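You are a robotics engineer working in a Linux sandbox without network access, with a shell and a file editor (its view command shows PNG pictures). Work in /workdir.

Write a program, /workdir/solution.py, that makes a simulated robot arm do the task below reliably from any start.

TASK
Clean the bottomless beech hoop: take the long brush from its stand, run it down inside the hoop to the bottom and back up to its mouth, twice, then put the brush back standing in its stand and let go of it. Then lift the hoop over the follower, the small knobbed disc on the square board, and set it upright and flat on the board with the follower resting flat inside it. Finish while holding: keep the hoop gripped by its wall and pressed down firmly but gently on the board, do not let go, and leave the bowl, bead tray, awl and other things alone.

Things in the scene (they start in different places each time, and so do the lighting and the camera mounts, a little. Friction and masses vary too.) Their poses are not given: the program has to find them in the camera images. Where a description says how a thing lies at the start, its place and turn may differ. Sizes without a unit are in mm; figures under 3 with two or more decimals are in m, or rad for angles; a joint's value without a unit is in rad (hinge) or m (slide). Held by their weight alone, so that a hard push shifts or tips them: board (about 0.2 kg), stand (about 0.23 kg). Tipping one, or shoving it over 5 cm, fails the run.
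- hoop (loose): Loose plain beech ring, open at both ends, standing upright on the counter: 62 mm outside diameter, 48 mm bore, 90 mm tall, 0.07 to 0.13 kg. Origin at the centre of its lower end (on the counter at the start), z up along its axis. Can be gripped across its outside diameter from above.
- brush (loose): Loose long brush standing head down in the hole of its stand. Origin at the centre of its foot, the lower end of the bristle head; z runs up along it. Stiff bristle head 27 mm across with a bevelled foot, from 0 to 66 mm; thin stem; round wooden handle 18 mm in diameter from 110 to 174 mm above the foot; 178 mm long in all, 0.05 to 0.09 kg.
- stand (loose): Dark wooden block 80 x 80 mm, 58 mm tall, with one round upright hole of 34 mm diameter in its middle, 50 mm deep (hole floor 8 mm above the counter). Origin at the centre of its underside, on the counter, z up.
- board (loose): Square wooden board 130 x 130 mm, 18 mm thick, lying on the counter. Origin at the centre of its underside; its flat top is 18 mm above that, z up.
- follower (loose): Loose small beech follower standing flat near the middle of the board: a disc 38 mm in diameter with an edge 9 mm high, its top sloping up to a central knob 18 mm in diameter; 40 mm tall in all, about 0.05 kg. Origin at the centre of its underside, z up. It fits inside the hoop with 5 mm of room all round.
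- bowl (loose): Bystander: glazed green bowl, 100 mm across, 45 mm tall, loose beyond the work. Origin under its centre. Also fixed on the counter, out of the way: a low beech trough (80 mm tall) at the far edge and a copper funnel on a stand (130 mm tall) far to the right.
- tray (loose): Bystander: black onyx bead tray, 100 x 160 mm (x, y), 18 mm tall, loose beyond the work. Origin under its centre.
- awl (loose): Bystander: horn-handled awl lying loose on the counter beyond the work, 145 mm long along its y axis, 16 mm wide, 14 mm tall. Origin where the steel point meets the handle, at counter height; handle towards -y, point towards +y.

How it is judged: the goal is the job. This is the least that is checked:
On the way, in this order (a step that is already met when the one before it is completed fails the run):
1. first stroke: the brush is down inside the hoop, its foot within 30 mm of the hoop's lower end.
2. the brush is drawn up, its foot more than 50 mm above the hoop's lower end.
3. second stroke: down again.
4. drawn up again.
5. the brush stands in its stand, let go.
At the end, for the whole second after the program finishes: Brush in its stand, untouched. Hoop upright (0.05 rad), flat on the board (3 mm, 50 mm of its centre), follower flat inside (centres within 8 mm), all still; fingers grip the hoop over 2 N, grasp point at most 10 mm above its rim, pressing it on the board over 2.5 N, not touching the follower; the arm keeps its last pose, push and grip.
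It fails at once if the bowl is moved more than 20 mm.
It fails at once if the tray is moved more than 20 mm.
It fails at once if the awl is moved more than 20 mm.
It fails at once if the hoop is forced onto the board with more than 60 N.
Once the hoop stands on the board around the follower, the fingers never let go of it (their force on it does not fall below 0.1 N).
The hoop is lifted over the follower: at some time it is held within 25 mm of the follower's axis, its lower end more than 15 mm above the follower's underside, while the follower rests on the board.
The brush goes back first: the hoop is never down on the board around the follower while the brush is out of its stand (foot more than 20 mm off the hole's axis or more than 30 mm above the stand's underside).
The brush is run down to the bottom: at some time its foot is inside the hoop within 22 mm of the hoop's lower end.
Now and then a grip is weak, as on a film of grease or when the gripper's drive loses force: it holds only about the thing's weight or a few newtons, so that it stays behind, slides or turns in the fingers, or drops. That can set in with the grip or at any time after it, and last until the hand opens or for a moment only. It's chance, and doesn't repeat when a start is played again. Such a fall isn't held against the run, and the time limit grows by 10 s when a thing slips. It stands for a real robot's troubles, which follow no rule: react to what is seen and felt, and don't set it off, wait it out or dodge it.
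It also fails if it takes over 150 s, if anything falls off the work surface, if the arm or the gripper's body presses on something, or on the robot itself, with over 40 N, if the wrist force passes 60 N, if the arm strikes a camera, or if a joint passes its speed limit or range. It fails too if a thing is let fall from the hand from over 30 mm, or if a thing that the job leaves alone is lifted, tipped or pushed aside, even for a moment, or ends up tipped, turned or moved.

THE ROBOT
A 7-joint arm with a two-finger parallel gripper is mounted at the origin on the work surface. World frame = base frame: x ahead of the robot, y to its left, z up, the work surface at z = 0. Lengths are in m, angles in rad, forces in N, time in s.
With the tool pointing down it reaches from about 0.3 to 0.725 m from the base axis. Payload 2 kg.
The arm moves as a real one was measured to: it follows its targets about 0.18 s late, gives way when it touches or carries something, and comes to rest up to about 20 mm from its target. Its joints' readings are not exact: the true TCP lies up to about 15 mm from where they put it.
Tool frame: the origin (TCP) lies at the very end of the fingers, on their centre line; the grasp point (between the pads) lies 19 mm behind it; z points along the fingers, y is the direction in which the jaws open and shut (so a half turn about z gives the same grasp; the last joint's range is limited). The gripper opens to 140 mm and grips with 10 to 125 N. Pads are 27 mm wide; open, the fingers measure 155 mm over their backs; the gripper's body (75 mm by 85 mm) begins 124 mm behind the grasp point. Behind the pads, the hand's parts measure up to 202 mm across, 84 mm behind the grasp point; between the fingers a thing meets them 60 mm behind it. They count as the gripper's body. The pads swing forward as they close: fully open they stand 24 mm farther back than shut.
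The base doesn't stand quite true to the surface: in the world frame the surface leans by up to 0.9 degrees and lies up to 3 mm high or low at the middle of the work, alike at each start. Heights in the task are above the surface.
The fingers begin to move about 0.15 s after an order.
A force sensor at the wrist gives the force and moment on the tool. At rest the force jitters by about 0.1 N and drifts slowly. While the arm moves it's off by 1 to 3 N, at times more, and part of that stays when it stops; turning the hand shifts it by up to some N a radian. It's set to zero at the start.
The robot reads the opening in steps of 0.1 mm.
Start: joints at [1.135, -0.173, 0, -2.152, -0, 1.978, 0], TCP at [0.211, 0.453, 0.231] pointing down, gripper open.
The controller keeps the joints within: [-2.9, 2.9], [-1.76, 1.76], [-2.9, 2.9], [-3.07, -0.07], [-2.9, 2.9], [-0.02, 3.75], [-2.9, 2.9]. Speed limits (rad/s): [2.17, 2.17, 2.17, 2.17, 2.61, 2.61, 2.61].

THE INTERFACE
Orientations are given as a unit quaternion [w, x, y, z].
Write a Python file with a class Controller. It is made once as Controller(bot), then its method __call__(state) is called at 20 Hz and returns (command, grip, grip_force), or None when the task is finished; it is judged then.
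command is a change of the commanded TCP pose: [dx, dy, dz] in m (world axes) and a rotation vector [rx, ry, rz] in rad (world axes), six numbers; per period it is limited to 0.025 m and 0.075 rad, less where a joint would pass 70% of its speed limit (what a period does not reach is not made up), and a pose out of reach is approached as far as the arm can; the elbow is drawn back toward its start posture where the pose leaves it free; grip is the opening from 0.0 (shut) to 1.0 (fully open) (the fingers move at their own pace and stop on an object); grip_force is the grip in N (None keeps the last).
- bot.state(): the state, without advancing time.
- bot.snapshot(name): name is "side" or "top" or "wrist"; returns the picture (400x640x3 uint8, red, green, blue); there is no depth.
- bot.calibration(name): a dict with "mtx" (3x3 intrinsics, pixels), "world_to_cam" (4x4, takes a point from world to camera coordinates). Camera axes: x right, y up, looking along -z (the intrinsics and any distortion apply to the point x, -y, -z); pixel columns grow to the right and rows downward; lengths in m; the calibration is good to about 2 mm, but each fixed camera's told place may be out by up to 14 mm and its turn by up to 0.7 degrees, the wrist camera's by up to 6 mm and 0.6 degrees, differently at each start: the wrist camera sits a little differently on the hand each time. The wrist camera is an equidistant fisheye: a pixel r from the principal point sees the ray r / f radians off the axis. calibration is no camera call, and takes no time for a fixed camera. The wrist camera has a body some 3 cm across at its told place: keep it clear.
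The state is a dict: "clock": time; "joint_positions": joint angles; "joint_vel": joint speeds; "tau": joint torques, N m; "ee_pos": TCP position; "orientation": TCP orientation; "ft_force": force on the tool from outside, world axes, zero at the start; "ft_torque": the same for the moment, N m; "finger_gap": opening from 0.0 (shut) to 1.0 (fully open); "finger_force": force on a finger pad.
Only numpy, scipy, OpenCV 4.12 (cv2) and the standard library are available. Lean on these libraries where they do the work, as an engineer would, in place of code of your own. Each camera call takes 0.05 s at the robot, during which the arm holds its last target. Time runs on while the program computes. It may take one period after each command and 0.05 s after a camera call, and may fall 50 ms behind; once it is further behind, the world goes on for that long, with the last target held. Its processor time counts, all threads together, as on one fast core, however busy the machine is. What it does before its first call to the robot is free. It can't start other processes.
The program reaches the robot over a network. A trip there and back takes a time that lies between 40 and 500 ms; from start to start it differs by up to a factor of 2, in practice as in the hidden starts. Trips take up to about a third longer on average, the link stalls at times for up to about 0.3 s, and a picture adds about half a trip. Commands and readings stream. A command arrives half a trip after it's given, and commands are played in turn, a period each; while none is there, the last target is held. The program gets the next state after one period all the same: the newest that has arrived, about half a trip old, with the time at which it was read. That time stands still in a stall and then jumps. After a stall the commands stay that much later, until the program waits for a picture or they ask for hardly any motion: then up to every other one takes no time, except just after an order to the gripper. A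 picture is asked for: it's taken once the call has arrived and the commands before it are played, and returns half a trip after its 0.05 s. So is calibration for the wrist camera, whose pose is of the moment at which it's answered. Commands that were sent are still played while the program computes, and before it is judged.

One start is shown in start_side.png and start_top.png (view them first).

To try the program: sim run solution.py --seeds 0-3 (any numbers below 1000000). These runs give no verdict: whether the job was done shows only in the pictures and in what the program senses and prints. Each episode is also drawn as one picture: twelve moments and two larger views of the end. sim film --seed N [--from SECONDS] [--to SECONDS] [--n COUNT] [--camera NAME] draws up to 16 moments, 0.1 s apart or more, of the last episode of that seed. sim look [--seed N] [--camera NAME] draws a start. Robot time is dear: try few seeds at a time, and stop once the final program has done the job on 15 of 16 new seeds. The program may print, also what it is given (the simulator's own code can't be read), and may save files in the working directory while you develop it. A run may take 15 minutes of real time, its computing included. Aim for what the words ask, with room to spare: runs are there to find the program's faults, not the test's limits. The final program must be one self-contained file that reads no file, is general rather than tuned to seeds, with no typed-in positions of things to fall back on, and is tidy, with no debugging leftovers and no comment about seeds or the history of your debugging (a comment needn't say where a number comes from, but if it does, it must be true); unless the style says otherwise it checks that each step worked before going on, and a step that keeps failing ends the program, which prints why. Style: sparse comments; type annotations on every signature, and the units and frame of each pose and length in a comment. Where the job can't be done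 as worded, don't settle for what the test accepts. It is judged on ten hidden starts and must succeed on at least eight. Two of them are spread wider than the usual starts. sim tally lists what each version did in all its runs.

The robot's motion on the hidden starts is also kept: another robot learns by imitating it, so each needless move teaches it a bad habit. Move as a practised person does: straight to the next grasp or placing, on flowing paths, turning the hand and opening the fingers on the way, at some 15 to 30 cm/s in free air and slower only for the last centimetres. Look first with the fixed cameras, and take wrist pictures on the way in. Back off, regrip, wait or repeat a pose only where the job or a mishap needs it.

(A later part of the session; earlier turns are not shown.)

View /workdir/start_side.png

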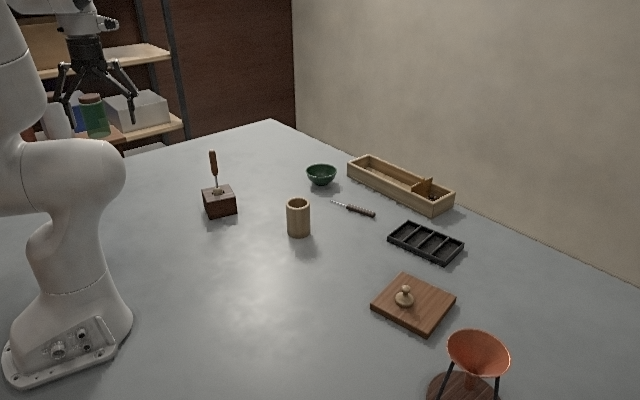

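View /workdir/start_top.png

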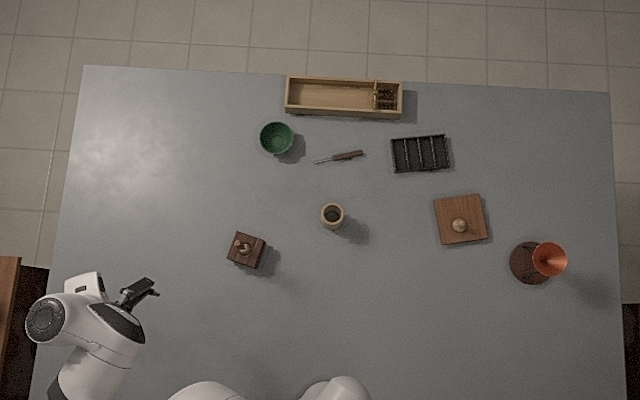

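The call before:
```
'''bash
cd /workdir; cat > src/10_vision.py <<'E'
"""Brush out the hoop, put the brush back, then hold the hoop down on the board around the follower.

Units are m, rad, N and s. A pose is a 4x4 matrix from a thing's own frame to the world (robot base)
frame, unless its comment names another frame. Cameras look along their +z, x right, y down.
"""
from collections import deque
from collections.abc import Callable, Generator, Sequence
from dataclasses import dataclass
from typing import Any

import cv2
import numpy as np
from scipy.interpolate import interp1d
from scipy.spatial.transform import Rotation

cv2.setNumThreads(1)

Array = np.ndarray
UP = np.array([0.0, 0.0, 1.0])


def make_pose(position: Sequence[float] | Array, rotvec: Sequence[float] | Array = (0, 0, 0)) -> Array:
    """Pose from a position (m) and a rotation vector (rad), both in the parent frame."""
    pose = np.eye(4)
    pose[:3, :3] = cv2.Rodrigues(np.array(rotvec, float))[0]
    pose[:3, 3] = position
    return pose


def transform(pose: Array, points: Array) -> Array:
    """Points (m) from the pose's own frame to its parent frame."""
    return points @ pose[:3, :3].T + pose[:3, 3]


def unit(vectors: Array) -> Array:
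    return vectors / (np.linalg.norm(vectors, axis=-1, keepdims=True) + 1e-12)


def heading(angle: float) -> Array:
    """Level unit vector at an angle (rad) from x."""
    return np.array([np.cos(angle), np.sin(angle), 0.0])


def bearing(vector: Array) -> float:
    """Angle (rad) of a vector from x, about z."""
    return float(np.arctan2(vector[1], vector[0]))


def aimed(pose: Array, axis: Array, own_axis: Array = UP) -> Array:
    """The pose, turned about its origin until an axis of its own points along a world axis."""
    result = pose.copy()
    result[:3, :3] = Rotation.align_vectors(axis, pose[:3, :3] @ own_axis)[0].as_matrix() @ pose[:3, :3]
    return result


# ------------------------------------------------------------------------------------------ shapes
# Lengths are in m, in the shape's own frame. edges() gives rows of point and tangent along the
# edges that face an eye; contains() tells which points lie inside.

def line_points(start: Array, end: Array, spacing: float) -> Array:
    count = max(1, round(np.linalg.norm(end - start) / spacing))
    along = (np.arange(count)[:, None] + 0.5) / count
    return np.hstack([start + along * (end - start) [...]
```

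    axes, origins = np.array(frames)[:, :3, 2], np.array(frames)[:, :3, 3]
    tcp, flange = (np.hstack([np.cross(axes, origins[-1] + length * axes[-1] - origins), axes]).T
                   for length in (TCP, FLANGE))
    return frame @ make_pose(TCP * UP), tcp, flange


def joint_step(joints: Array, target: Array) -> Array:
    """One period's joint motion (rad) towards a world pose of the tool, with the elbow drawn back."""
    pose, jacobian, _ = kinematics(joints)
    inverse = jacobian.T @ np.linalg.inv(jacobian @ jacobian.T + 1e-4 * np.eye(6))
    return inverse @ pose_change(pose, target) - 0.045 * joints[2] * (np.eye(7) - inverse @ jacobian)[2]


def timed_path(places: Sequence[Array], blend: float, speed: float, slow_length: float,
               smoothing: Sequence[int]) -> Array:
    """One place per period along a polyline whose corners are rounded from `blend` (m) away.

    The TCP moves at up to `speed` (m/s), and slowly over the last `slow_length` (m).
    """
    scale = np.array([1, 1, 1, 0.25, 0.4, 0.4])  # m/rad
    corners = np.array(places) * scale
    corners = corners[np.r_[True, np.linalg.norm(np.diff(corners[:-1], axis=0), axis=1) > 0.004, True]]
    points, u = [corners[:1]], np.linspace(0, 1, 25)[:, None]
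    for i in range(1, len(corners) - 1):
        legs = [(corners[j] - corners[i]) * (0.9 if j in (0, len(corners) - 1) else 0.5) for j in (i - 1, i + 1)]
        entry, leave = (unit(leg) * min(blend, np.linalg.norm(leg)) for leg in legs)
        points.append(corners[i] + (1 - u) ** 2 * entry + u ** 2 * leave)
    points = np.vstack([*points, corners[-1:]])
    arc = np.r_[0, np.cumsum(np.linalg.norm(np.diff(points, axis=0), axis=1) + 1e-9)]
    along = interp1d(arc, points, axis=0, fill_value="extrapolate")
    even, step = np.linspace(0, arc[-1], max(5, int(arc[-1] / 0.003)), retstep=True)
    curvature = np.linalg.norm(np.gradient(np.gradient(along(even), step, axis=0), step, axis=0), axis=1)
    limit = np.minimum(speed, np.sqrt(ACCELERATION / (curvature + 1e-6)).clip(0.03))
    limit[even > arc[-1] - slow_length] = min(speed, SLOW_SPEED)
    limit[[0, -1]] = 0
    speeds = np.sqrt((limit ** 2 + 2 * ACCELERATION * abs(even[:, None] - even)).min(axis=1))
    times = np.r_[0, np.cumsum(2 * step / (speeds[1:] + speeds[:-1]))]
    progress = np.interp(np.linspace(0, times[-1], int(times[-1] / PERIOD) + 2), times, even)
    return along(np.cumsum(np.convolve(np.diff(progress), smoothing)) / sum(smoothing)) / scale


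class Arm:
    """Follows places closely in spite of the arm's softness, its friction and the link's delay."""

    def __init__(self, state: dict[str, Any], trip: float, watch: Callable[[], None]) -> None:
        self.state, self.watch = state, watch
        self.delay = round((trip + 0.2) / PERIOD)  # periods from a command to the reading that shows it
        self.place = pose_place(self.pose, bearing(state["ee_pos"]))
        self.sent = make_pose(0.003 * UP) @ self.pose  # the robot's target, which the TCP hangs below
        self.joints = np.array(state["joint_positions"])
        self.sliding = np.zeros(7)  # which way each joint's friction was last overcome, -1 to 1
        self.trim = np.zeros(3)  # m, world: learnt correction
        self.stray = 0.0  # m, level: how far the work point was last read off its path
        self.work_point = np.zeros(3)  # m, tool frame: the point that is steered
        self.push = 0.0  # N, down at the TCP
        self.opening = MAX_OPENING  # m
        self.history: deque[tuple[Array, Array]] = deque(maxlen=self.delay + 7)
        self.rest()

    @property
    def pose(self) -> Array:
        """World pose of the tool as last read."""
        pose = make_pose(self.state["ee_pos"])
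        pose[:3, :3] = Rotation.from_quat(self.state["orientation"], scalar_first=True).as_matrix()
        return pose

    @property
    def gap(self) -> float:
        """Opening (m) as last read."""
        return self.state["finger_gap"] * MAX_OPENING

    def rest(self) -> None:
        """Note that every command has been played."""
        self.history.extend([(place_pose(self.place), self.trim)] * self.history.maxlen)

    def margin(self, *places: Array) -> float:
        """How far (rad) the joints would stay from their limits on the way through the places."""
        joints, least = self.joints, np.inf
        for place in timed_path([self.place, *places], 0.04, FREE_SPEED, 0.0, BRISK):
            motion = joint_step(joints, place_pose(place))
            joints = joints + motion
            least = min(least, *(joints - JOINT_LIMITS[0]), *(JOINT_LIMITS[1] - joints),
                        10 * (0.1 - abs(motion).max()))
        return float(least)

    def update_trim(self) -> None:
        """Learn the lasting error from the reading's distance to the stretch of path it belongs to."""
        past = list(self.history)[:9]
        errors = np.array([transform(pose, self.work_point) for pose, _ in past])
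        errors -= transform(self.pose, self.work_point)
        error = errors[np.linalg.norm(errors, axis=1).argmin()].copy()
        self.stray = float(np.hypot(*error[:2]))
        if np.ptp(errors[:, :2], axis=0).max() < 0.008:
            error[2] *= np.ptp(errors[:, 2]) < 0.002
            error -= error.clip(-0.0004, 0.0004)
            self.trim = (self.trim + 0.2 * (past[-3][1] + error - self.trim)).clip(-0.015, 0.015)

    def lead(self, motion: Array) -> Array:
        """How far ahead of the tool (m, rad; world axes) its target must be for this joint motion (rad)."""
        _, tcp, flange = kinematics(self.joints)
        stiffness = JOINT_STIFFNESS + flange.T * FLANGE_STIFFNESS @ flange
        damping = JOINT_DAMPING + flange.T * FLANGE_DAMPING @ flange
        torque = (FRICTION * self.sliding + TORQUE_BIAS + SAG_FORCE * flange[2] - self.push * tcp[2]
                  + (damping - EVEN_LAG * stiffness) @ motion / PERIOD)
        return tcp @ np.linalg.solve(stiffness, torque)

    def step(self, place: Array, trimming: bool = True) -> Steps:
        """Send one period's command."""
        self.watch()
        if trimming:
            self.update_trim()
        self.place = place
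        self.history.append((place_pose(place), self.trim))
        target = make_pose(self.trim) @ place_pose(place)
        motion = joint_step(self.joints, target)
        self.joints = self.joints + motion
        self.sliding = (self.sliding + motion / 0.002).clip(-1, 1)
        change = pose_change(self.sent, target) + self.lead(motion)
        change /= max(1.0, np.linalg.norm(change[:3]) / 0.024, np.linalg.norm(change[3:]) / 0.07)
        self.sent[:3, :3] = Rotation.from_rotvec(change[3:]).as_matrix() @ self.sent[:3, :3]
        self.sent[:3, 3] += change[:3]
        yield change, self.opening / MAX_OPENING, GRIP_FORCE

    def hold(self, seconds: float) -> Steps:
        for _ in range(round(seconds / PERIOD)):
            yield from self.step(self.place, trimming=False)

    def wait_for(self, done: Callable[[], bool], timeout: float, trimming: bool = False) -> Steps:
        """Stay in place until done() holds, or for `timeout` (s); returns whether it holds."""
        for _ in range(round(timeout / PERIOD)):
            if done():
                break
            yield from self.step(self.place, trimming)
        return done()

    def move(self, *places: Array, blend: float = 0.05, speed: float = FREE_SPEED, slow_length: float = 0.0,
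             smoothing: Sequence[int] = BRISK, gate: tuple[float, float] | None = None) -> Steps:
        """Move through the places; see timed_path().

        gate: a distance (m) short of the end that is passed only when the arm strays less than so much (m).
        """
        for place in timed_path([self.place, *places], blend, speed, slow_length, smoothing):
            if gate and np.linalg.norm(place[:3] - places[-1][:3]) <= gate[0]:
                yield from self.wait_for(lambda: self.stray < gate[1], 2.5, trimming=True)
                gate = None
            yield from self.step(place)
E
cat > src/30_task.py <<'E'


# -------------------------------------------------------------------------------------------- task

@dataclass
class Grasp:
    height: float  # m: TCP above the thing's lower end
    width: float  # m: of the thing, between the pads
    opening: float  # m: on the way in


GRASPS = {BRUSH: Grasp(0.120, 0.018, 0.066), HOOP: Grasp(0.052, 0.062, 0.094)}
SAFE_HEIGHT = 0.225  # m, world: the TCP passes over everything here
KEEP_OFF = 0.125  # m, level: from the TCP to the standing brush
PRESS_FORCE = 9.0  # N
BUMP_FORCE = 16.0  # N
MAX_TRIES = 6


class Failure(Exception):
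    """The job cannot be finished."""


class Mishap(Exception):
    """Something went wrong that another try may mend."""


class Dropped(Mishap):
    """The fingers have lost what they held."""


class WeakGrip(Mishap):
    """The fingers barely hold."""


class NotSeen(Mishap):
    """The wrist camera does not show a thing where it was expected."""


def camera_pose(calibration: dict[str, Any]) -> Array:
    """World pose of a camera as the robot tells it."""
    return np.linalg.inv(calibration["world_to_cam"]) @ np.diag([1.0, -1, -1, 1])


def clearance(start: Array, end: Array, point: Array) -> float:
    """Distance (m) of a point from a segment, all in the world's xy plane."""
    along = np.clip((point - start) @ (end - start) / ((end - start) @ (end - start) + 1e-9), 0, 1)
    return float(np.linalg.norm(start + along * (end - start) - point))


def route(start: Array, ends: Sequence[Array], brush: Array) -> list[Array]:
    """Shortest way to one of the ends that keeps the hand off the standing brush; world xy, m."""
    ring = [brush + radius * heading(angle)[:2] for radius in (0.14, 0.18) for angle in np.arange(0, 2 * np.pi, 0.26)]
    wanted = min(KEEP_OFF, np.linalg.norm(start - brush))

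    def cost(way: list[Array]) -> float:
        legs = list(zip([start, *way], way))
        nearest = min(clearance(a, b, brush) for a, b in legs)
        stretch = max(abs(np.hypot(*point) - 0.52) for point in way) - 0.19
        return sum(np.linalg.norm(b - a) for a, b in legs) + 20 * (max(0, wanted - nearest) + max(0, stretch))

    return min([[end] for end in ends] + [[via, end] for end in ends for via in ring], key=cost)


class Controller:
    def __init__(self, bot: Any) -> None:
        self.bot = bot
        self.things: dict[Thing, Array] = {}  # world poses, as the arm's readings put them
        self.top_offset: Array | None = None  # m, world: from the top camera's positions to those
        self.up = UP  # the counter's normal, likewise
        self.well: Thing | None = STAND  # what the brush stands in
        self.disturbed = False  # the brush may lean
        self.held: Turned | None = None
        self.in_hand = np.eye(4)  # pose of the held thing in the tool frame
        self.picked_at = np.zeros(6)  # place
        self.put_back_range = 0.0  # m from there, within which a weak grip is renewed there
        self.guarded = True  # against bumps
        self.forces: deque[Array] = deque(maxlen=3)  # N, world
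        self.heights: list[float] = []  # m, world: readings of the held thing's lower end
        self.cleaned = False
        self.arm: Arm | None = None
        self.steps = self.run()

    def __call__(self, state: dict[str, Any]) -> Command | None:
        if self.arm:
            self.arm.state = state
        try:
            return next(self.steps, None)
        except Failure as failure:
            print(f"Giving up: {failure}.")
            return None

    def run(self) -> Steps:
        self.first_view = self.top_view()
        self.survey(self.first_view)
        if missing := [thing.name for thing in (STAND, HOOP, BOARD, FOLLOWER) if thing not in self.things]:
            raise Failure(f"the top camera does not show the {', '.join(missing)}")
        self.things[BRUSH] = self.floor(STAND)
        self.start_arm()
        yield from self.persist(BRUSH, self.brush_job)
        yield from self.persist(HOOP, self.hoop_job)

    # -------------------------------------------------------------------------------------- seeing

    def top_view(self) -> View:
        calibration = self.bot.calibration("top")
        return View(self.bot.snapshot("top"), np.array(calibration["mtx"]), camera_pose(calibration), False)

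    def from_top(self, pose: Array) -> Array:
        """A world pose found by the top camera, as the arm's readings would put it."""
        return pose if self.top_offset is None else make_pose(self.top_offset) @ pose

    def survey(self, view: View) -> dict[Thing, Array]:
        found = {thing: aimed(self.from_top(pose), self.up) for thing, pose in find_things(view).items()}
        self.things.update(found)
        return found

    def start_arm(self) -> None:
        """Time the link, and find the wrist camera's seat from its picture of the fingers."""
        image = self.bot.snapshot("wrist")
        asked = self.bot.state()["clock"]
        calibration = self.bot.calibration("wrist")
        state = self.bot.state()
        self.arm = Arm(state, min(0.6, state["clock"] - asked), self.watch)
        self.home = self.arm.place
        self.intrinsics = np.array(calibration["mtx"])
        told = np.linalg.inv(self.arm.pose) @ camera_pose(calibration)  # tool frame
        view, hand = View(image, self.intrinsics, told, True), Hand(self.arm.gap)
        pads = fit(view, Body(hand, search(view, Body(hand, np.eye(4)), [], 0.011).pose), [], MOUNT)
        if pads.support < 0.5:
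            raise Failure("the wrist camera does not show the fingers")
        self.mount = np.linalg.inv(pads.pose) @ told  # the camera in the tool frame

    def look_from(self, *places: Array, blend: float = 0.05) -> Steps:
        """Move through the places and return the wrist camera's view from the last."""
        yield from self.arm.move(*places, blend=blend, smoothing=STEADY)
        yield from self.arm.hold(0.2)
        image = self.bot.snapshot("wrist")
        self.arm.state = self.bot.state()
        self.arm.rest()
        self.watch()
        view = View(image, self.intrinsics, self.arm.pose @ self.mount, True)
        if self.held:
            self.see_in_hand(view)
        return view

    def others(self, thing: Thing) -> list[Body]:
        """What may hide a thing from the wrist camera."""
        near = [Body(other, pose) for other, pose in self.things.items() if other not in (thing, BOARD)
                and np.linalg.norm(pose[:2, 3] - self.things[thing][:2, 3]) < 0.15]
        return [Body(Hand(self.arm.gap), self.arm.pose), *near]

    def locate(self, view: View, thing: Thing, radius: float) -> None:
        """Find a standing thing within `radius` (m) of where it is thought to be, with what rests on it."""
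        before = self.things[thing]
        riders = [FOLLOWER] * (thing is BOARD) + [BRUSH] * (thing is self.well)
        others = self.others(thing)
        rough = search(view, Body(thing, before), [body for body in others if body.shape not in riders], radius).pose
        for body in others:
            if body.shape in riders:
                body.pose = rough @ np.linalg.inv(before) @ body.pose
        sight = transform(rough, thing.height * UP) - view.pose[:3, 3]
        guesses = [make_pose(sight / sight[2] * rise) @ rough for rise in (-0.009, 0, 0.009)]
        found = fit_among(view, thing, guesses, others, STANDING)
        if found.support < 0.42:
            raise NotSeen(f"the {thing.name} is not where it was seen")
        if found.pose[:3, 2] @ UP > np.cos(0.06):
            self.up = unit(self.up + (1 if thing is BOARD else 3) * found.pose[:3, 2])
        shift = found.pose[:3, 3] - before[:3, 3]
        self.things[thing] = found.pose
        if self.top_offset is None:
            self.top_offset, riders = shift, [other for other in self.things if other is not thing]
        for rider in riders:
            self.things[rider] = aimed(make_pose(shift) @ self.things[rider], self.up)

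    def refine(self, view: View, thing: Thing, guesses: Sequence[Array], spread: Sequence[float],
               radius: float = 0.0) -> None:
        """Find a thing from guesses at its world pose; see fit_among()."""
        found = fit_among(view, thing, guesses, self.others(thing), spread, radius)
        if found.support < 0.3:
            raise NotSeen(f"the {thing.name} is not where it was seen")
        self.things[thing] = found.pose

    def see_in_hand(self, view: View) -> None:
        """Measure how the held thing sits in the fingers, where it may have slid or turned."""
        thing, tool = self.held, self.arm.pose
        hand = [Body(Hand(self.arm.gap), tool)]
        found = fit(view, Body(thing, tool @ self.in_hand), hand, IN_HAND)
        pads = make_pose((GRASPS[thing].height + 0.019) * UP)
        slips = [tool @ self.in_hand @ pads @ make_pose(-slide * UP, [0, turn, 0]) @ np.linalg.inv(pads)
                 for slide in np.arange(-0.016, 0.05, 0.008) for turn in np.arange(-0.24, 0.25, 0.06)]
        if found.support < 0.6:
            found = best([Fit(found.pose, found.support + 0.12), fit_among(view, thing, slips, hand, IN_HAND)])
        self.things[thing] = found.pose
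        self.in_hand = np.linalg.inv(tool) @ found.pose
        self.arm.work_point = self.in_hand[:3, 3]

    def see_loose(self, view: View, thing: Turned) -> None:
        """Find the thing that is about to be gripped."""
        pose = self.things[thing]
        if not self.stands(thing):
            self.refine(view, thing, [pose @ make_pose([0, 0, 0], [0, turn, 0]) for turn in (-0.07, 0, 0.07)],
                        LYING, 0.03)
        elif thing is HOOP:
            self.locate(view, HOOP, 0.05 if self.disturbed else 0.025)
        elif not self.well:
            self.refine(view, BRUSH, [pose], LOOSE, 0.03)
        else:
            self.locate(view, self.well, 0.045)
            floor = self.floor(self.well)
            if self.disturbed:
                radius, wall = (STAND.hole_radius, 0.05) if self.well is STAND else (BORE_RADIUS, 0.058)
                self.refine(view, BRUSH, leaning_poses(floor, radius - BRUSH.radius, wall), STRAIGHT)
            else:
                self.things[BRUSH] = fit(view, Body(BRUSH, floor), self.others(BRUSH), STRAIGHT).pose

    # ------------------------------------------------------------------------------------ geometry

    def at(self, thing: Thing, height: float = 0.0) -> Array:
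        """World point (m) on a thing's axis, `height` (m) from its origin."""
        return transform(self.things[thing], height * UP)

    def stands(self, thing: Thing) -> bool:
        return self.things[thing][2, 2] > 0.7

    def floor(self, well: Thing) -> Array:
        """World pose of the brush standing straight in the stand or in the hoop."""
        return aimed(self.things[well] @ make_pose((HOLE_FLOOR if well is STAND else 0) * UP), self.up)

    def slide(self) -> float:
        """How far (m) the held thing has slid out of the fingers."""
        return float(np.linalg.inv(self.in_hand)[2, 3] - GRASPS[self.held].height)

    def grasp_place(self, thing: Turned) -> Array:
        """Place at which to grip a standing thing: in line with it, leaning only to reach far out."""
        point = self.at(thing, GRASPS[thing].height)
        yaw = bearing(point)
        to_brush = self.at(BRUSH) - point
        if thing is HOOP and np.hypot(*to_brush[:2]) < KEEP_OFF:
            yaw += (bearing(to_brush) - yaw + np.pi / 2) % np.pi - np.pi / 2
        reach = max(np.hypot(*self.at(other)[:2]) for other in (STAND, HOOP)) if thing is BRUSH else 0.0
        pose = aimed(place_pose(np.r_[point, yaw, 0, 0]), -self.things[thing][:3, 2])
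        return pose_place(pose @ make_pose([0, 0, 0], [0, max(0.0, reach - 0.64) / 0.46, 0]), yaw)

    def lying_grasp_place(self, thing: Turned) -> Array:
        """Place at which to grip a lying thing, slanted so that the hand can then stand it up."""
        options = []
        flipped = self.things[thing] @ make_pose(thing.height * UP, [0, np.pi, 0])
        for pose in [self.things[thing]] + [flipped] * (thing is HOOP):
            point = transform(pose, GRASPS[thing].height * UP)
            for pitch in (0.8, 0.65, 0.5, 0.35):
                for turns in (-1, 0, 1):
                    place = np.r_[point, bearing(pose[:3, 2]) + 2 * np.pi * turns, pitch, 0]
                    if abs(place[3] - bearing(point)) < 3.6:
                        margin = self.arm.margin(raised(place, 0.2), place)
                        options.append((min(margin, 0.15) + 0.05 * pitch - 0.005 * abs(place[3]), place, pose))
        score, place, self.things[thing] = max(options, key=lambda option: option[0])
        if score < 0:
            raise Failure(f"the fallen {thing.name} lies where the hand cannot take it")
        return place

    def carrying(self, position: Array, yaw: float) -> Array:
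        """Place, at about this yaw (rad), at which the held thing stands upright on a world position (m)."""
        pose = aimed(place_pose(np.r_[0, 0, 0, yaw, 0, 0]), self.up, self.in_hand[:3, 2])
        pose[:3, 3] = position - pose[:3, :3] @ self.in_hand[:3, 3]
        return pose_place(pose, yaw)

    def carrying_yaw(self, position: Array) -> float:
        """Yaw (rad) with which to bring the held thing to a world position (m)."""
        if self.in_hand[2, 2] < -np.cos(0.4):
            return bearing(position)
        return max(bearing(position) + np.array([0, 0.5, -0.5, 1, -1, 1.5, -1.5]), key=lambda yaw: min(
            0.4, self.arm.margin(raised(self.arm.place, 0.15), self.carrying(position, yaw))))

    def lifted(self, height: float) -> list[Array]:
        """Places that bring the held thing straight up until its lower end is at a world height (m)."""
        arm = self.arm
        foot = transform(place_pose(arm.place), self.in_hand[:3, 3])
        lean = np.arccos(np.clip(place_pose(arm.place)[:3, :3] @ self.in_hand[:3, 2] @ self.up, -1, 1))
        if lean > 0.8:
            return [np.r_[arm.place[:2], SAFE_HEIGHT, arm.place[3:]]]
        if lean > 0.04 and self.well:
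            foot = self.floor(self.well)[:3, 3] + 0.006 * UP
            return [self.carrying(foot, arm.place[3]), self.carrying(foot + (height - foot[2]) * self.up, arm.place[3])]
        return [self.carrying(foot + max(0.0, height - foot[2]) * self.up, arm.place[3])]

    def over_the_brush(self, goal: Array) -> list[Array]:
        """Places that bring the empty hand to a goal place, high for as long as the brush is near."""
        start, brush = self.arm.place, self.at(BRUSH)[:2]
        line = np.linspace(start, goal, 25)
        line[:, 2] = np.maximum(line[:, 2], SAFE_HEIGHT + self.at(STAND)[2])
        near = np.flatnonzero(np.linalg.norm(line[:, :2] - brush, axis=1) < KEEP_OFF)
        if not self.stands(BRUSH) or abs(goal[4]) > 0.3:
            return [line[0], line[-1], goal]
        if start[2] > SAFE_HEIGHT - 0.01 and goal[2] > SAFE_HEIGHT - 0.02:
            return [goal]
        return [line[0], *line[near[-1:]], goal]

    # ------------------------------------------------------------------------------------ handling

    def grip_is_weak(self) -> bool:
        return self.arm.state["finger_force"] < GRIP_FORCE / 2

    def watch(self) -> None:
        """Called before every command: raises what has gone wrong."""
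        arm = self.arm
        self.forces.append(np.array(arm.state["ft_force"]))
        if self.held:
            self.heights.append(transform(arm.pose, self.in_hand[:3, 3])[2])
            if arm.gap < GRASPS[self.held].width - 0.006:
                raise Dropped(f"the {self.held.name} slipped out of the fingers")
            if self.grip_is_weak() and np.linalg.norm(arm.place[:3] - self.picked_at[:3]) < self.put_back_range:
                raise WeakGrip(f"the grip on the {self.held.name} is weak")
        if self.guarded and np.linalg.norm(self.forces, axis=1).min() > BUMP_FORCE:
            raise Mishap("the hand ran into something")

    def grip(self, thing: Turned) -> Steps:
        arm, width = self.arm, GRASPS[thing].width
        arm.opening = 0.0
        yield from arm.wait_for(lambda: arm.gap < width + 0.003 and not self.grip_is_weak() or arm.gap < width / 2, 1.8)
        if abs(arm.gap - width) > 0.005:
            self.disturbed = True
            raise Mishap(f"the fingers missed the {thing.name}")
        seen = np.linalg.inv(arm.pose) @ self.things[thing]
        height = np.linalg.inv(seen)[2, 3]
        axis = unit(seen[:3, 2] * [1, 0, 1])  # the pads centre the thing and square it
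        origin = transform(seen, height * UP) * [1, 0, 1] - height * axis
        self.in_hand = np.eye(4)
        self.in_hand[:3] = np.column_stack([np.cross([0, -1, 0], axis), [0, -1, 0], axis, origin])
        self.held, arm.work_point = thing, origin
        self.picked_at, self.picked_pose = arm.place, self.things[thing]
        self.put_back_range = np.inf if thing is HOOP and self.stands(HOOP) else 0.045

    def release(self, opening: float) -> Steps:
        """Open the fingers to `opening` (m)."""
        self.held, self.arm.work_point, self.arm.opening = None, np.zeros(3), opening
        yield from self.arm.hold(0.25)

    def regrip(self, pose: Array) -> Steps:
        """Let go of the held thing, which rests at this world pose, and grip it afresh."""
        thing, grasp = self.held, GRASPS[self.held]
        self.things[thing] = pose
        yield from self.release(grasp.width + 0.024)
        yield from self.arm.wait_for(lambda: self.arm.gap > grasp.width + 0.01, 1.5)
        yield from self.grip(thing)

    def touch_down(self, depth: float) -> Steps:
        """Creep down, by `depth` (m) at most, until the wrist feels a support; returns whether it does."""
        arm, floor = self.arm, self.arm.place[2] - depth
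        for _ in range(round(depth / 0.0007) + arm.delay):
            if min(force[2] for force in self.forces) > self.rest_force + 2.5:
                return True
            yield from arm.step(raised(arm.place, -0.0007 * (arm.place[2] > floor)), trimming=False)
        return False

    def take(self, thing: Turned) -> Steps:
        arm, grasp = self.arm, GRASPS[thing]
        arm.opening = grasp.opening
        standing, headroom = self.stands(thing), thing.height - grasp.height
        place = self.grasp_place(thing) if standing else self.lying_grasp_place(thing)
        hover = raised(place, headroom + (0.06 if self.disturbed else 0.04))
        view = yield from self.look_from(*self.over_the_brush(hover))
        self.rest_force = arm.state["ft_force"][2]
        self.see_loose(view, thing)
        if standing:
            place = self.grasp_place(thing)
            entry = np.r_[self.at(thing, thing.height + 0.006), place[3:]]
            yield from arm.move(entry, place, blend=0.025, speed=NEAR_SPEED, slow_length=0.01, gate=(0.001, 0.003))
        else:
            place = pose_place(place_pose(np.r_[self.at(thing, grasp.height), bearing(self.things[thing][:3, 2]),
                                                place[4], 0]), place[3])
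            yield from arm.move(raised(place, 0.05), raised(place, 0.006 if thing is BRUSH else -0.008),
                                blend=0.02, speed=NEAR_SPEED, slow_length=0.02)
            if thing is BRUSH:
                arm.opening = grasp.width + 0.022
                yield from self.touch_down(0.02)
                yield from arm.move(np.r_[arm.place[:2], arm.pose[2, 3] - 0.001, arm.place[3:]])
                self.things[BRUSH][2, 3] += arm.pose[2, 3] - place[2] + 0.012 - 0.0135 * np.sin(place[4])
        yield from self.grip(thing)
        self.disturbed = False

    # ------------------------------------------------------------------------------------- mishaps

    def persist(self, thing: Turned, job: Callable[[], Steps]) -> Steps:
        """Do the job with this thing, mending mishaps."""
        mishap = None
        for _ in range(MAX_TRIES):
            try:
                if mishap:
                    yield from self.mend(thing, mishap)
                if not self.held:
                    yield from self.take(thing)
                return (yield from job())
            except Mishap as caught:
                mishap = caught
                print(f"{self.arm.state['clock']:.1f} s: {mishap}.")
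        raise Failure(f"after {MAX_TRIES} tries with the {thing.name}, {mishap}")

    def mend(self, thing: Turned, mishap: Mishap) -> Steps:
        arm = self.arm
        arm.push, self.put_back_range, self.guarded = 0.0, 0.0, False
        if isinstance(mishap, WeakGrip):
            yield from self.put_back()
        elif isinstance(mishap, NotSeen):
            yield from self.survey_again(thing)
        elif isinstance(mishap, Dropped):
            foot = transform(arm.pose, self.in_hand[:3, 3])
            self.disturbed = True
            yield from self.release(GRASPS[thing].opening)
            yield from arm.move(np.r_[arm.place[:2], max(arm.place[2], SAFE_HEIGHT), arm.place[3:]])
            yield from self.guess_landing(thing, foot)
        else:
            if not self.held:
                yield from self.release(GRASPS[thing].opening)
            yield from arm.move(np.r_[arm.place[:2], max(arm.place[2], arm.pose[2, 3]) + 0.015, arm.place[3:]])
            yield from arm.hold(arm.delay * PERIOD)
        self.guarded = True

    def put_back(self) -> Steps:
        """Set the held thing down where it was picked up, and grip it afresh."""
        arm, goal = self.arm, self.picked_at
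        way = []
        if np.linalg.norm(arm.place[:2] - goal[:2]) > 0.01:
            way = [np.r_[point, max(arm.place[2], goal[2] + 0.04), goal[3:]]
                   for point in route(arm.place[:2], [goal[:2]], self.at(BRUSH)[:2])]
        yield from arm.move(*way, goal, blend=0.03, slow_length=0.02)
        yield from self.regrip(self.picked_pose)

    def guess_landing(self, thing: Turned, foot: Array) -> Steps:
        """Work out where a thing has come to rest that slipped with its lower end at this world point (m)."""
        if thing is HOOP:
            on_board = abs(transform(np.linalg.inv(self.things[BOARD]), foot)[:2]).max() < BOARD.radius
            level = self.at(BOARD, BOARD.height)[2] if on_board else self.picked_pose[2, 3]
            self.things[HOOP] = aimed(make_pose([*foot[:2], level]), self.up)
            return
        self.well = min((STAND, HOOP), key=lambda well: np.linalg.norm(self.at(well)[:2] - foot[:2]))
        self.things[BRUSH] = self.floor(self.well)
        if np.linalg.norm(self.at(self.well)[:2] - foot[:2]) > 0.04:
            yield from self.survey_again(BRUSH)

    def survey_again(self, thing: Turned) -> Steps:
        """Move out of the top camera's way and find everything anew."""
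        arm = self.arm
        height = max(arm.place[2], SAFE_HEIGHT + (0.1 if self.held else 0.01))
        yield from arm.move(np.r_[arm.place[:2], height, arm.place[3:]], np.r_[self.home[:2], height, self.home[3:]])
        view = self.top_view()
        arm.state = self.bot.state()
        arm.rest()
        found = self.survey(view)
        self.disturbed = True
        if thing is not self.held and thing not in found:
            view.colours -= self.first_view.colours
            fallen = find_fallen(view, thing)
            if fallen.support > 0.5:
                self.things[thing] = self.from_top(fallen.pose)
                self.well = self.well if thing is HOOP else None
            elif thing is HOOP or not self.well:
                raise Failure(f"the {thing.name} is nowhere to be seen")
        if self.well:
            self.things[BRUSH] = self.floor(self.well)

    # ----------------------------------------------------------------------------------------- job

    def brush_job(self) -> Steps:
        if not self.cleaned:
            yield from self.clean_hoop()
        yield from self.return_brush()
        if not self.cleaned:
            raise Mishap("the brush slid too far during the strokes")

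    def clean_hoop(self) -> Steps:
        """Two strokes; the second one's way up is the start of the way back to the stand."""
        arm = self.arm
        above = self.at(HOOP, HOOP.height + 0.038)
        yaw = self.carrying_yaw(above)
        way = self.lifted(above[2] + 0.012)
        self.well = None
        view = yield from self.look_from(*way, self.carrying(above, yaw))
        self.locate(view, HOOP, 0.03)
        self.heights, self.put_back_range = [], 0.0
        slid = self.slide() > 0.012
        for start in (HOOP.height + 0.012, None):
            bottom = self.carrying(self.at(HOOP, 0.010), yaw)
            if start:
                yield from arm.move(self.carrying(self.at(HOOP, start), yaw), bottom, blend=0.015,
                                    speed=NEAR_SPEED, slow_length=0.01, gate=(HOOP.height - 0.002, 0.006))
            else:
                yield from arm.move(self.carrying(self.at(HOOP, HOOP.height - 0.004), yaw), speed=NEAR_SPEED)
                yield from arm.move(bottom, speed=NEAR_SPEED, slow_length=0.01)
            if slid or self.grip_is_weak():
                self.guarded, slid = False, False
                yield from arm.move(raised(bottom, -0.012), speed=SLOW_SPEED)
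                yield from self.regrip(self.floor(HOOP))
                self.guarded = True
        heights = np.array(self.heights) - self.at(HOOP)[2]
        if not (np.maximum.accumulate(heights < 0.02) & (heights > 0.07)).any():
            raise Mishap("the brush did not go down to the bottom and back")
        self.cleaned = True

    def return_brush(self) -> Steps:
        arm = self.arm
        above = self.at(STAND, STAND.height + 0.032)
        yaw = self.carrying_yaw(above)
        clear = self.at(HOOP, HOOP.height + 0.06)[2]
        way = self.lifted(clear)
        self.well = None
        view = yield from self.look_from(*way, self.carrying(np.r_[above[:2], clear - 0.035], yaw),
                                         self.carrying(above, yaw))
        self.locate(view, STAND, 0.025)
        self.put_back_range = 0.0
        yield from arm.move(self.carrying(self.at(STAND, STAND.height + 0.016), yaw),
                            self.carrying(self.at(STAND, HOLE_FLOOR - 0.002), yaw),
                            blend=0.012, speed=0.07, gate=(STAND.height - 0.002, 0.0025))
        if not (yield from arm.wait_for(lambda: self.heights[-1] < self.at(STAND, STAND.height - 0.02)[2], 1.2)):
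            raise Mishap("the brush does not go into its stand")
        self.well, self.things[BRUSH] = STAND, self.floor(STAND)
        yield from self.release(GRASPS[HOOP].opening)

    def hoop_job(self) -> Steps:
        arm = self.arm
        above = self.at(FOLLOWER, FOLLOWER.height + 0.022)
        yaw = self.carrying_yaw(above)
        # The hoop would hide the follower from straight above, so the picture is taken a little short of it.
        viewpoints = [(above + 0.07 * heading(yaw + side))[:2] for side in (-1.65, -1.0, 0, 1.0, 1.65)]
        *vias, viewpoint = route(arm.place[:2], viewpoints, self.at(BRUSH)[:2])
        way = [self.carrying(np.r_[via, above[2]], bearing(via) + yaw - bearing(above)) for via in vias]
        view = yield from self.look_from(*self.lifted(above[2] + 0.008), *way,
                                         self.carrying(np.r_[viewpoint, above[2]], yaw))
        self.rest_force = arm.state["ft_force"][2]
        if self.slide() > 0.014 and self.put_back_range:
            raise WeakGrip("the hoop has slid in the fingers")
        self.locate(view, BOARD, 0.035)
        self.refine(view, FOLLOWER, [self.things[FOLLOWER]], LEVEL, 0.015)
        self.put_back_range = 0.0
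        yield from arm.move(self.carrying(self.at(FOLLOWER, FOLLOWER.height + 0.022), yaw),
                            self.carrying(self.at(FOLLOWER, -0.003), yaw),
                            blend=0.02, speed=NEAR_SPEED, slow_length=0.04, gate=(0.026, 0.0025))
        yield from self.press()

    def press(self) -> Steps:
        """Press the hoop straight down on the board, and check that it stands around the follower."""
        arm = self.arm
        self.guarded = False
        if not (yield from self.touch_down(0.05)):
            raise Mishap("the hoop does not meet the board")
        start, sunk = arm.place, arm.pose[2, 3] - arm.place[2]
        for share in np.linspace(0.15, 1, 7):
            arm.push = share * PRESS_FORCE
            yield from arm.step(raised(start, share * sunk), trimming=False)
        for _ in range(8):
            yield from arm.hold(0.25)
            image = self.bot.snapshot("wrist")
            arm.state = self.bot.state()
            shortfall = PRESS_FORCE - (arm.state["ft_force"][2] - self.rest_force)
            if abs(shortfall) < 3:
                break
            yield from arm.move(raised(arm.place, -shortfall / 650), speed=SLOW_SPEED)
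        else:
            raise Mishap("the hoop cannot be pressed down")
        view = View(image, self.intrinsics, arm.pose @ self.mount, True)
        self.see_in_hand(view)
        self.locate(view, BOARD, 0.008)
        self.refine(view, FOLLOWER, [self.things[FOLLOWER]], LEVEL, 0.01)
        print(np.linalg.inv(self.things[BOARD]) @ self.things[HOOP][:, 2:], self.at(FOLLOWER) - self.at(HOOP))
E
cat > src/90_dev.py <<'E'

import pickle as _pk, time as _tm, sys as _sys
_L=dict(log=[],fits=[],views=[],ev=[])
_V=View.__init__
def _vi(s,im,K,p,f): _V(s,im,K,p,f); s.id=len(_L['views']); _L['views'].append((im,K,p,f,len(_L['log'])))
View.__init__=_vi
_nm=lambda b:getattr(b,'name',None) or b.inner*2
_fit,_among=fit,fit_among
def fit(view,body,others,spread):
    r=_fit(view,body,others,spread);c=_sys._getframe(1).f_code.co_name
    if c!='fit_among': _L['fits'].append((view.id,_nm(body.shape),body.pose,[(_nm(o.shape),o.pose) for o in others],spread,0,r.pose,r.support,c))
    return r
def fit_among(view,shape,poses,others,spread,radius=0.0):
    r=_among(view,shape,poses,others,spread,radius)
    _L['fits'].append((view.id,_nm(shape),poses[len(poses)//2],[(_nm(o.shape),o.pose) for o in others],spread,radius,r.pose,r.support,_sys._getframe(1).f_code.co_name+'*')); return r
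_C=Controller
class Controller(_C):
    def __call__(s,st):
        t=_tm.process_time()
        try: r=_C.__call__(s,st)
        except Exception as e:
            import traceback; print(''.join(traceback.format_exc().splitlines(True)[-7:])); r=None
        a=s.arm; names=[];g=s.steps
        while g is not None and getattr(g,'gi_frame',None): names.append(g.gi_code.co_name); g=g.gi_yieldfrom
        if a: _L['log'].append(dict(st=a.state,place=a.place.copy(),sent=a.sent.copy(),trim=a.trim.copy(),wp=a.work_point.copy(),op=a.opening,sl=a.sliding.copy(),names=names,cpu=_tm.process_time()-t,delay=a.delay,q=a.joints.copy(),held=s.held and s.held.name,inh=s.in_hand,cmd=r))
        if r is None:
            _L['things']={k.name:v for k,v in s.things.items()}
            fn=f'/workdir/data/run_{_tm.time():.3f}.pkl';_pk.dump(_L,open(fn,'wb')); print('log',fn[-12:-4])
        elif INJECT: r=INJECT(s,names,r)
        return r
INJECT=None
E
sed -i "s/foll=FOLLOWER/follower=FOLLOWER/; s/l\['names'\]\[1:\] if x!='step'/l['names'][1:] if x not in('step','persist','brush_job','move','hold')/" rep.py
sh build.sh; sim run dev.py --seeds 5-7;python3 rep.py -3 -2 -1
```

```text
seed 5: ran (38.68 s, 0.31 s of it while the program computed)
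  peaks (forces smoothed over 0.04 s; joint_speed as a share of its limit): {'wrist_N': 10.37, 'joint_speed': 0.33}
  printed:
    [[ 0.00147616  0.01034209]
     [ 0.0083225  -0.00157101]
     [ 0.99996428  0.01797135]
     [ 0.          1.        ]] [-3.09701212e-03 -1.66927246e-04  6.43083638e-05]
    log 0847.821
seed 6: ran (37.38 s)
  peaks (forces smoothed over 0.04 s; joint_speed as a share of its limit): {'wrist_N': 8.3, 'joint_speed': 0.29}
  printed:
    7.8 s: the grip on the brush is weak.
    27.6 s: the grip on the hoop is weak.
    [[ 7.11496896e-03  4.00740045e-03]
     [ 8.10516071e-04 -7.00692429e-03]
     [ 9.99974360e-01  2.15792608e-02]
     [ 0.00000000e+00  1.00000000e+00]] [-0.00092764  0.00189473 -0.00367412]
    log 0858.789
seed 7: ran (34.54 s, 0.07 s of it while the program computed)
  peaks (forces smoothed over 0.04 s; joint_speed as a share of its limit): {'wrist_N': 9.63, 'joint_speed': 0.33}
  printed:
    [[ 0.01443095  0.02480456]
     [ 0.01172957 -0.0016267 ]
     [ 0.99982707  0.02333309]
     [ 0.          1.        ]] [-0.00112435  0.00211573 -0.00559854]
    log 0843.360
seed 5 drawn, picture: /workdir/pics/film_25_5.png
seed 6 drawn, picture: /workdir/pics/film_25_6.png
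seed 7 drawn, picture: /workdir/pics/film_25_7.png
3 run
1.4 take/look_from | 4.3 take | 5.4 take/grip/wait_for | 6.3 clean_hoop/look_from | 10.6 clean_hoop | 13.7 return_brush/look_from | 18.3 return_brush | 19.8 return_brush/wait_for | 19.8 return_brush/release | 20.0 take/look_from | 24.3 take | 25.3 take/grip/wait_for | 26.1 hoop_job/look_from | 29.4 hoop_job | 30.5 hoop_job/wait_for | 30.6 hoop_job | 31.2 hoop_job/press/touch_down | 31.8 hoop_job/press | 32.9 
cpu [0.14, 0.07, 0.08, 0.07, 0.06, 0.08, 0.08] delay 11
 v 2 locate* stand shift [-1.  -0.6  6.4] rot [-0.  -0.7 -0.3] sup 0.85 at [441.5 234.1   6.4]
 v 2 see_loose brush shift [ 0.5 -0.1  0. ] rot [-0.7 -1.1  0. ] sup 0.67 at [441.9 234.1  14.4]
 v 3 see_in_hand brush shift [-2.4 -0.1  1. ] rot [ 0.1  1.5 -0. ] sup 0.61 at [ 615.8 -301.9  132.7]
 v 3 locate* hoop shift [ 1.7 -2.2  0.9] rot [-1.6 -0.9 -0.1] sup 0.71 at [ 612.4 -319.     7.3]
 v 4 see_in_hand brush shift [-0.6  0.4  0.7] rot [ 0.   0.4 -0. ] sup 0.77 at [438.1 233.4  97. ]
 v 4 locate* stand shift [-0.1  0.6 -0.1] rot [-0.2 -0.2  0.3] sup 0.92 at [441.2 234.7   6.3]
 v 5 locate* hoop shift [-1.1 -0.2 -0.3] rot [-0.5  0.1  0.2] sup 0.75 at [ 611.3 -317.5    7. ]
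 v 6 see_in_hand hoop shift [-0.9  0.3  5.3] rot [-0.1 -0.2 -0. ] sup 0.71 at [591.8  39.8  90.1]
 v 6 locate* board shift [ 1.4  0.8 -7.4] rot [-0.1 -0.3  0. ] sup 0.89 at [575.   77.9  -1. ]
 v 6 refine* follower shift [-0.2  2.5  0. ] rot [0. 0. 0.] sup 0.63 at [580.5 102.8  17. ]
 v 7 see_in_hand hoop shift [ 0.  -0.1  1. ] rot [-0.  -0.1 -0. ] sup 0.79 at [581.8 102.6  25.1]
 v 7 locate* board shift [ 0.1 -0.3  2.5] rot [-0.1 -0.1 -0.1] sup 0.95 at [573.8  79.3   1.5]
 v 7 refine* follower shift [ 0.9 -1.1 -0. ] rot [0. 0. 0.] sup 0.58 at [580.7 104.7  19.5]
2.0 take/look_from | 6.8 take | 8.0 take/grip/wait_for | 9.0 clean_hoop/look_from | 13.2 clean_hoop | 16.5 return_brush/look_from | 20.8 return_brush | 21.4 return_brush/wait_for | 21.8 return_brush | 22.8 return_brush/wait_for | 23.1 return_brush/release | 23.4 take/look_from | 27.4 take | 28.5 take/grip/wait_for | 29.4 hoop_job/look_from | 32.5 hoop_job | 34.2 hoop_job/press/touch_down | 35.4 hoop_job/press | 36.8 
cpu [0.14, 0.07, 0.08, 0.07, 0.06, 0.2, 0.28] delay 16
 v 2 locate* stand shift [-1.   2.4 10.9] rot [-0.9  0.1  0.8] sup 0.84 at [ 617.9 -240.4   10.9]
 v 2 see_loose brush shift [ 0.3 -0.4  0.2] rot [-0.5  1.1  0. ] sup 0.64 at [ 618.4 -240.3   19.1]
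 v 3 see_in_hand brush shift [-0.7 -0.1  1.2] rot [-0.   0.8  0. ] sup 0.63 at [496.6 230.4 140.2]
 v 3 locate* hoop shift [  0.9   0.7 -11. ] rot [-0.3 -0.4  0.9] sup 0.77 at [503.3 240.6  -0.1]
 v 4 see_in_hand brush shift [-0.7  0.4  1.7] rot [-0.   0.2  0. ] sup 0.76 at [ 613.1 -237.7  100.5]
 v 4 locate* stand shift [-0.2 -0.4  0.4] rot [-0.4  0.3 -0. ] sup 0.91 at [ 618.2 -240.7   11.4]
 v 5 locate* hoop shift [-0.1 -0.5 -1. ] rot [ 0.  -0.1 -0.2] sup 0.74 at [501.6 241.9  -1.1]
 v 6 see_in_hand hoop shift [-1.1  0.3  2.9] rot [ 0.  -0.5  0. ] sup 0.56 at [470.2  68.1  92. ]
 v 6 see_in_hand* hoop shift [-1.1  0.3 18.9] rot [ 0.  -0.5  0. ] sup 0.56 at [470.2  68.1  92. ]
 v 6 locate* board shift [-1.  -0.2 -5.7] rot [-0.2  0.1  0.4] sup 0.96 at [434.3   4.6   5.2]
 v 6 refine* follower shift [-0.3  1.7  0. ] rot [0. 0. 0.] sup 0.60 at [434.5  14.   23.2]
 v 7 see_in_hand hoop shift [-0.1 -0.   0.7] rot [-0.  -0.1 -0. ] sup 0.59 at [435.9  14.7  22.2]
 v 7 see_in_hand* hoop shift [-0.1 -0.  16.7] rot [-0.  -0.1 -0. ] sup 0.59 at [435.9  14.7  22.2]
 v 7 locate* board shift [ 0.1  0.5 -1. ] rot [-0.   0.1  0.1] sup 0.92 at [432.4   4.8   4.2]
 v 7 refine* follower shift [ 0.4 -0.1  0. ] rot [0. 0. 0.] sup 0.57 at [432.8  14.5  22.2]
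1.3 take/look_from | 5.7 take | 6.7 take/grip/wait_for | 7.5 clean_hoop/look_from | 7.8 mend/put_back | 8.4 mend/put_back/regrip/release | 8.7 mend/put_back/regrip/wait_for | 9.1 mend/put_back/regrip/grip/wait_for | 9.7 clean_hoop/look_from | 13.3 clean_hoop | 16.5 return_brush/look_from | 20.1 return_brush | 21.7 return_brush/wait_for | 21.8 return_brush/release | 22.1 take/look_from | 25.6 take | 26.6 take/grip/wait_for | 27.3 hoop_job/look_from | 27.6 mend/put_back | 28.3 mend/put_back/regrip/release | 28.5 mend/put_back/regrip/wait_for | 29.0 mend/put_back/regrip/grip/wait_for | 29.7 hoop_job/look_from | 32.3 hoop_job | 33.9 hoop_job/press/touch_down | 34.6 hoop_job/press | 35.9 
cpu [0.15, 0.06, 0.05, 0.05, 0.06, 0.08, 0.04] delay 12
 v 2 locate* stand shift [-0.3  3.8  9.1] rot [-0.3  0.1 -0.5] sup 0.70 at [ 499.6 -182.3    9.1]
 v 2 see_loose brush shift [-0.2 -0.3  0.1] rot [-0.9  1.4 -0. ] sup 0.68 at [ 499.9 -182.5   17.2]
 v 3 see_in_hand brush shift [-1.6  0.2  0.8] rot [ 0.   1.2 -0. ] sup 0.64 at [475.7 194.8 136.6]
 v 3 locate* hoop shift [ 3.3  0.6 -8.4] rot [-0.8 -1.2  0. ] sup 0.80 at [489.7 199.9   0.7]
 v 4 see_in_hand brush shift [-0.6  0.   0.6] rot [-0.1  0.3  0. ] sup 0.68 at [ 497.4 -180.7   98.4]
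 v 4 locate* stand shift [0.  0.2 0.2] rot [-0.2  0.1 -0.1] sup 0.72 at [ 499.4 -182.2    9.3]
 v 5 locate* hoop shift [-0.5  0.5  1.4] rot [ 0.2 -0.2  0.1] sup 0.74 at [487.4 202.    2.1]
 v 6 see_in_hand hoop shift [-2.4  0.6  3.6] rot [ 0.  -0.6  0. ] sup 0.64 at [617.6 142.9  90.9]
 v 6 locate* board shift [-0.4 -1.  -2.9] rot [-0.5  0.1 -0.3] sup 0.81 at [633.2  74.6   6.2]
 v 6 refine* follower shift [-1.3  1.7  0. ] rot [0. 0. 0.] sup 0.55 at [638.9  78.7  24.2]
 v 7 see_in_hand hoop shift [-0.1  0.1  0.3] rot [ 0.   0.2 -0. ] sup 0.72 at [638.2  77.9  25.7]
 v 7 locate* board shift [ 0.2 -0.6 -2.2] rot [-0.1  0.   0. ] sup 0.98 at [631.   74.7   4. ]
 v 7 refine* follower shift [ 1.1 -0.4  0. ] rot [0. 0. 0.] sup 0.51 at [637.2  79.8  22. ]
```

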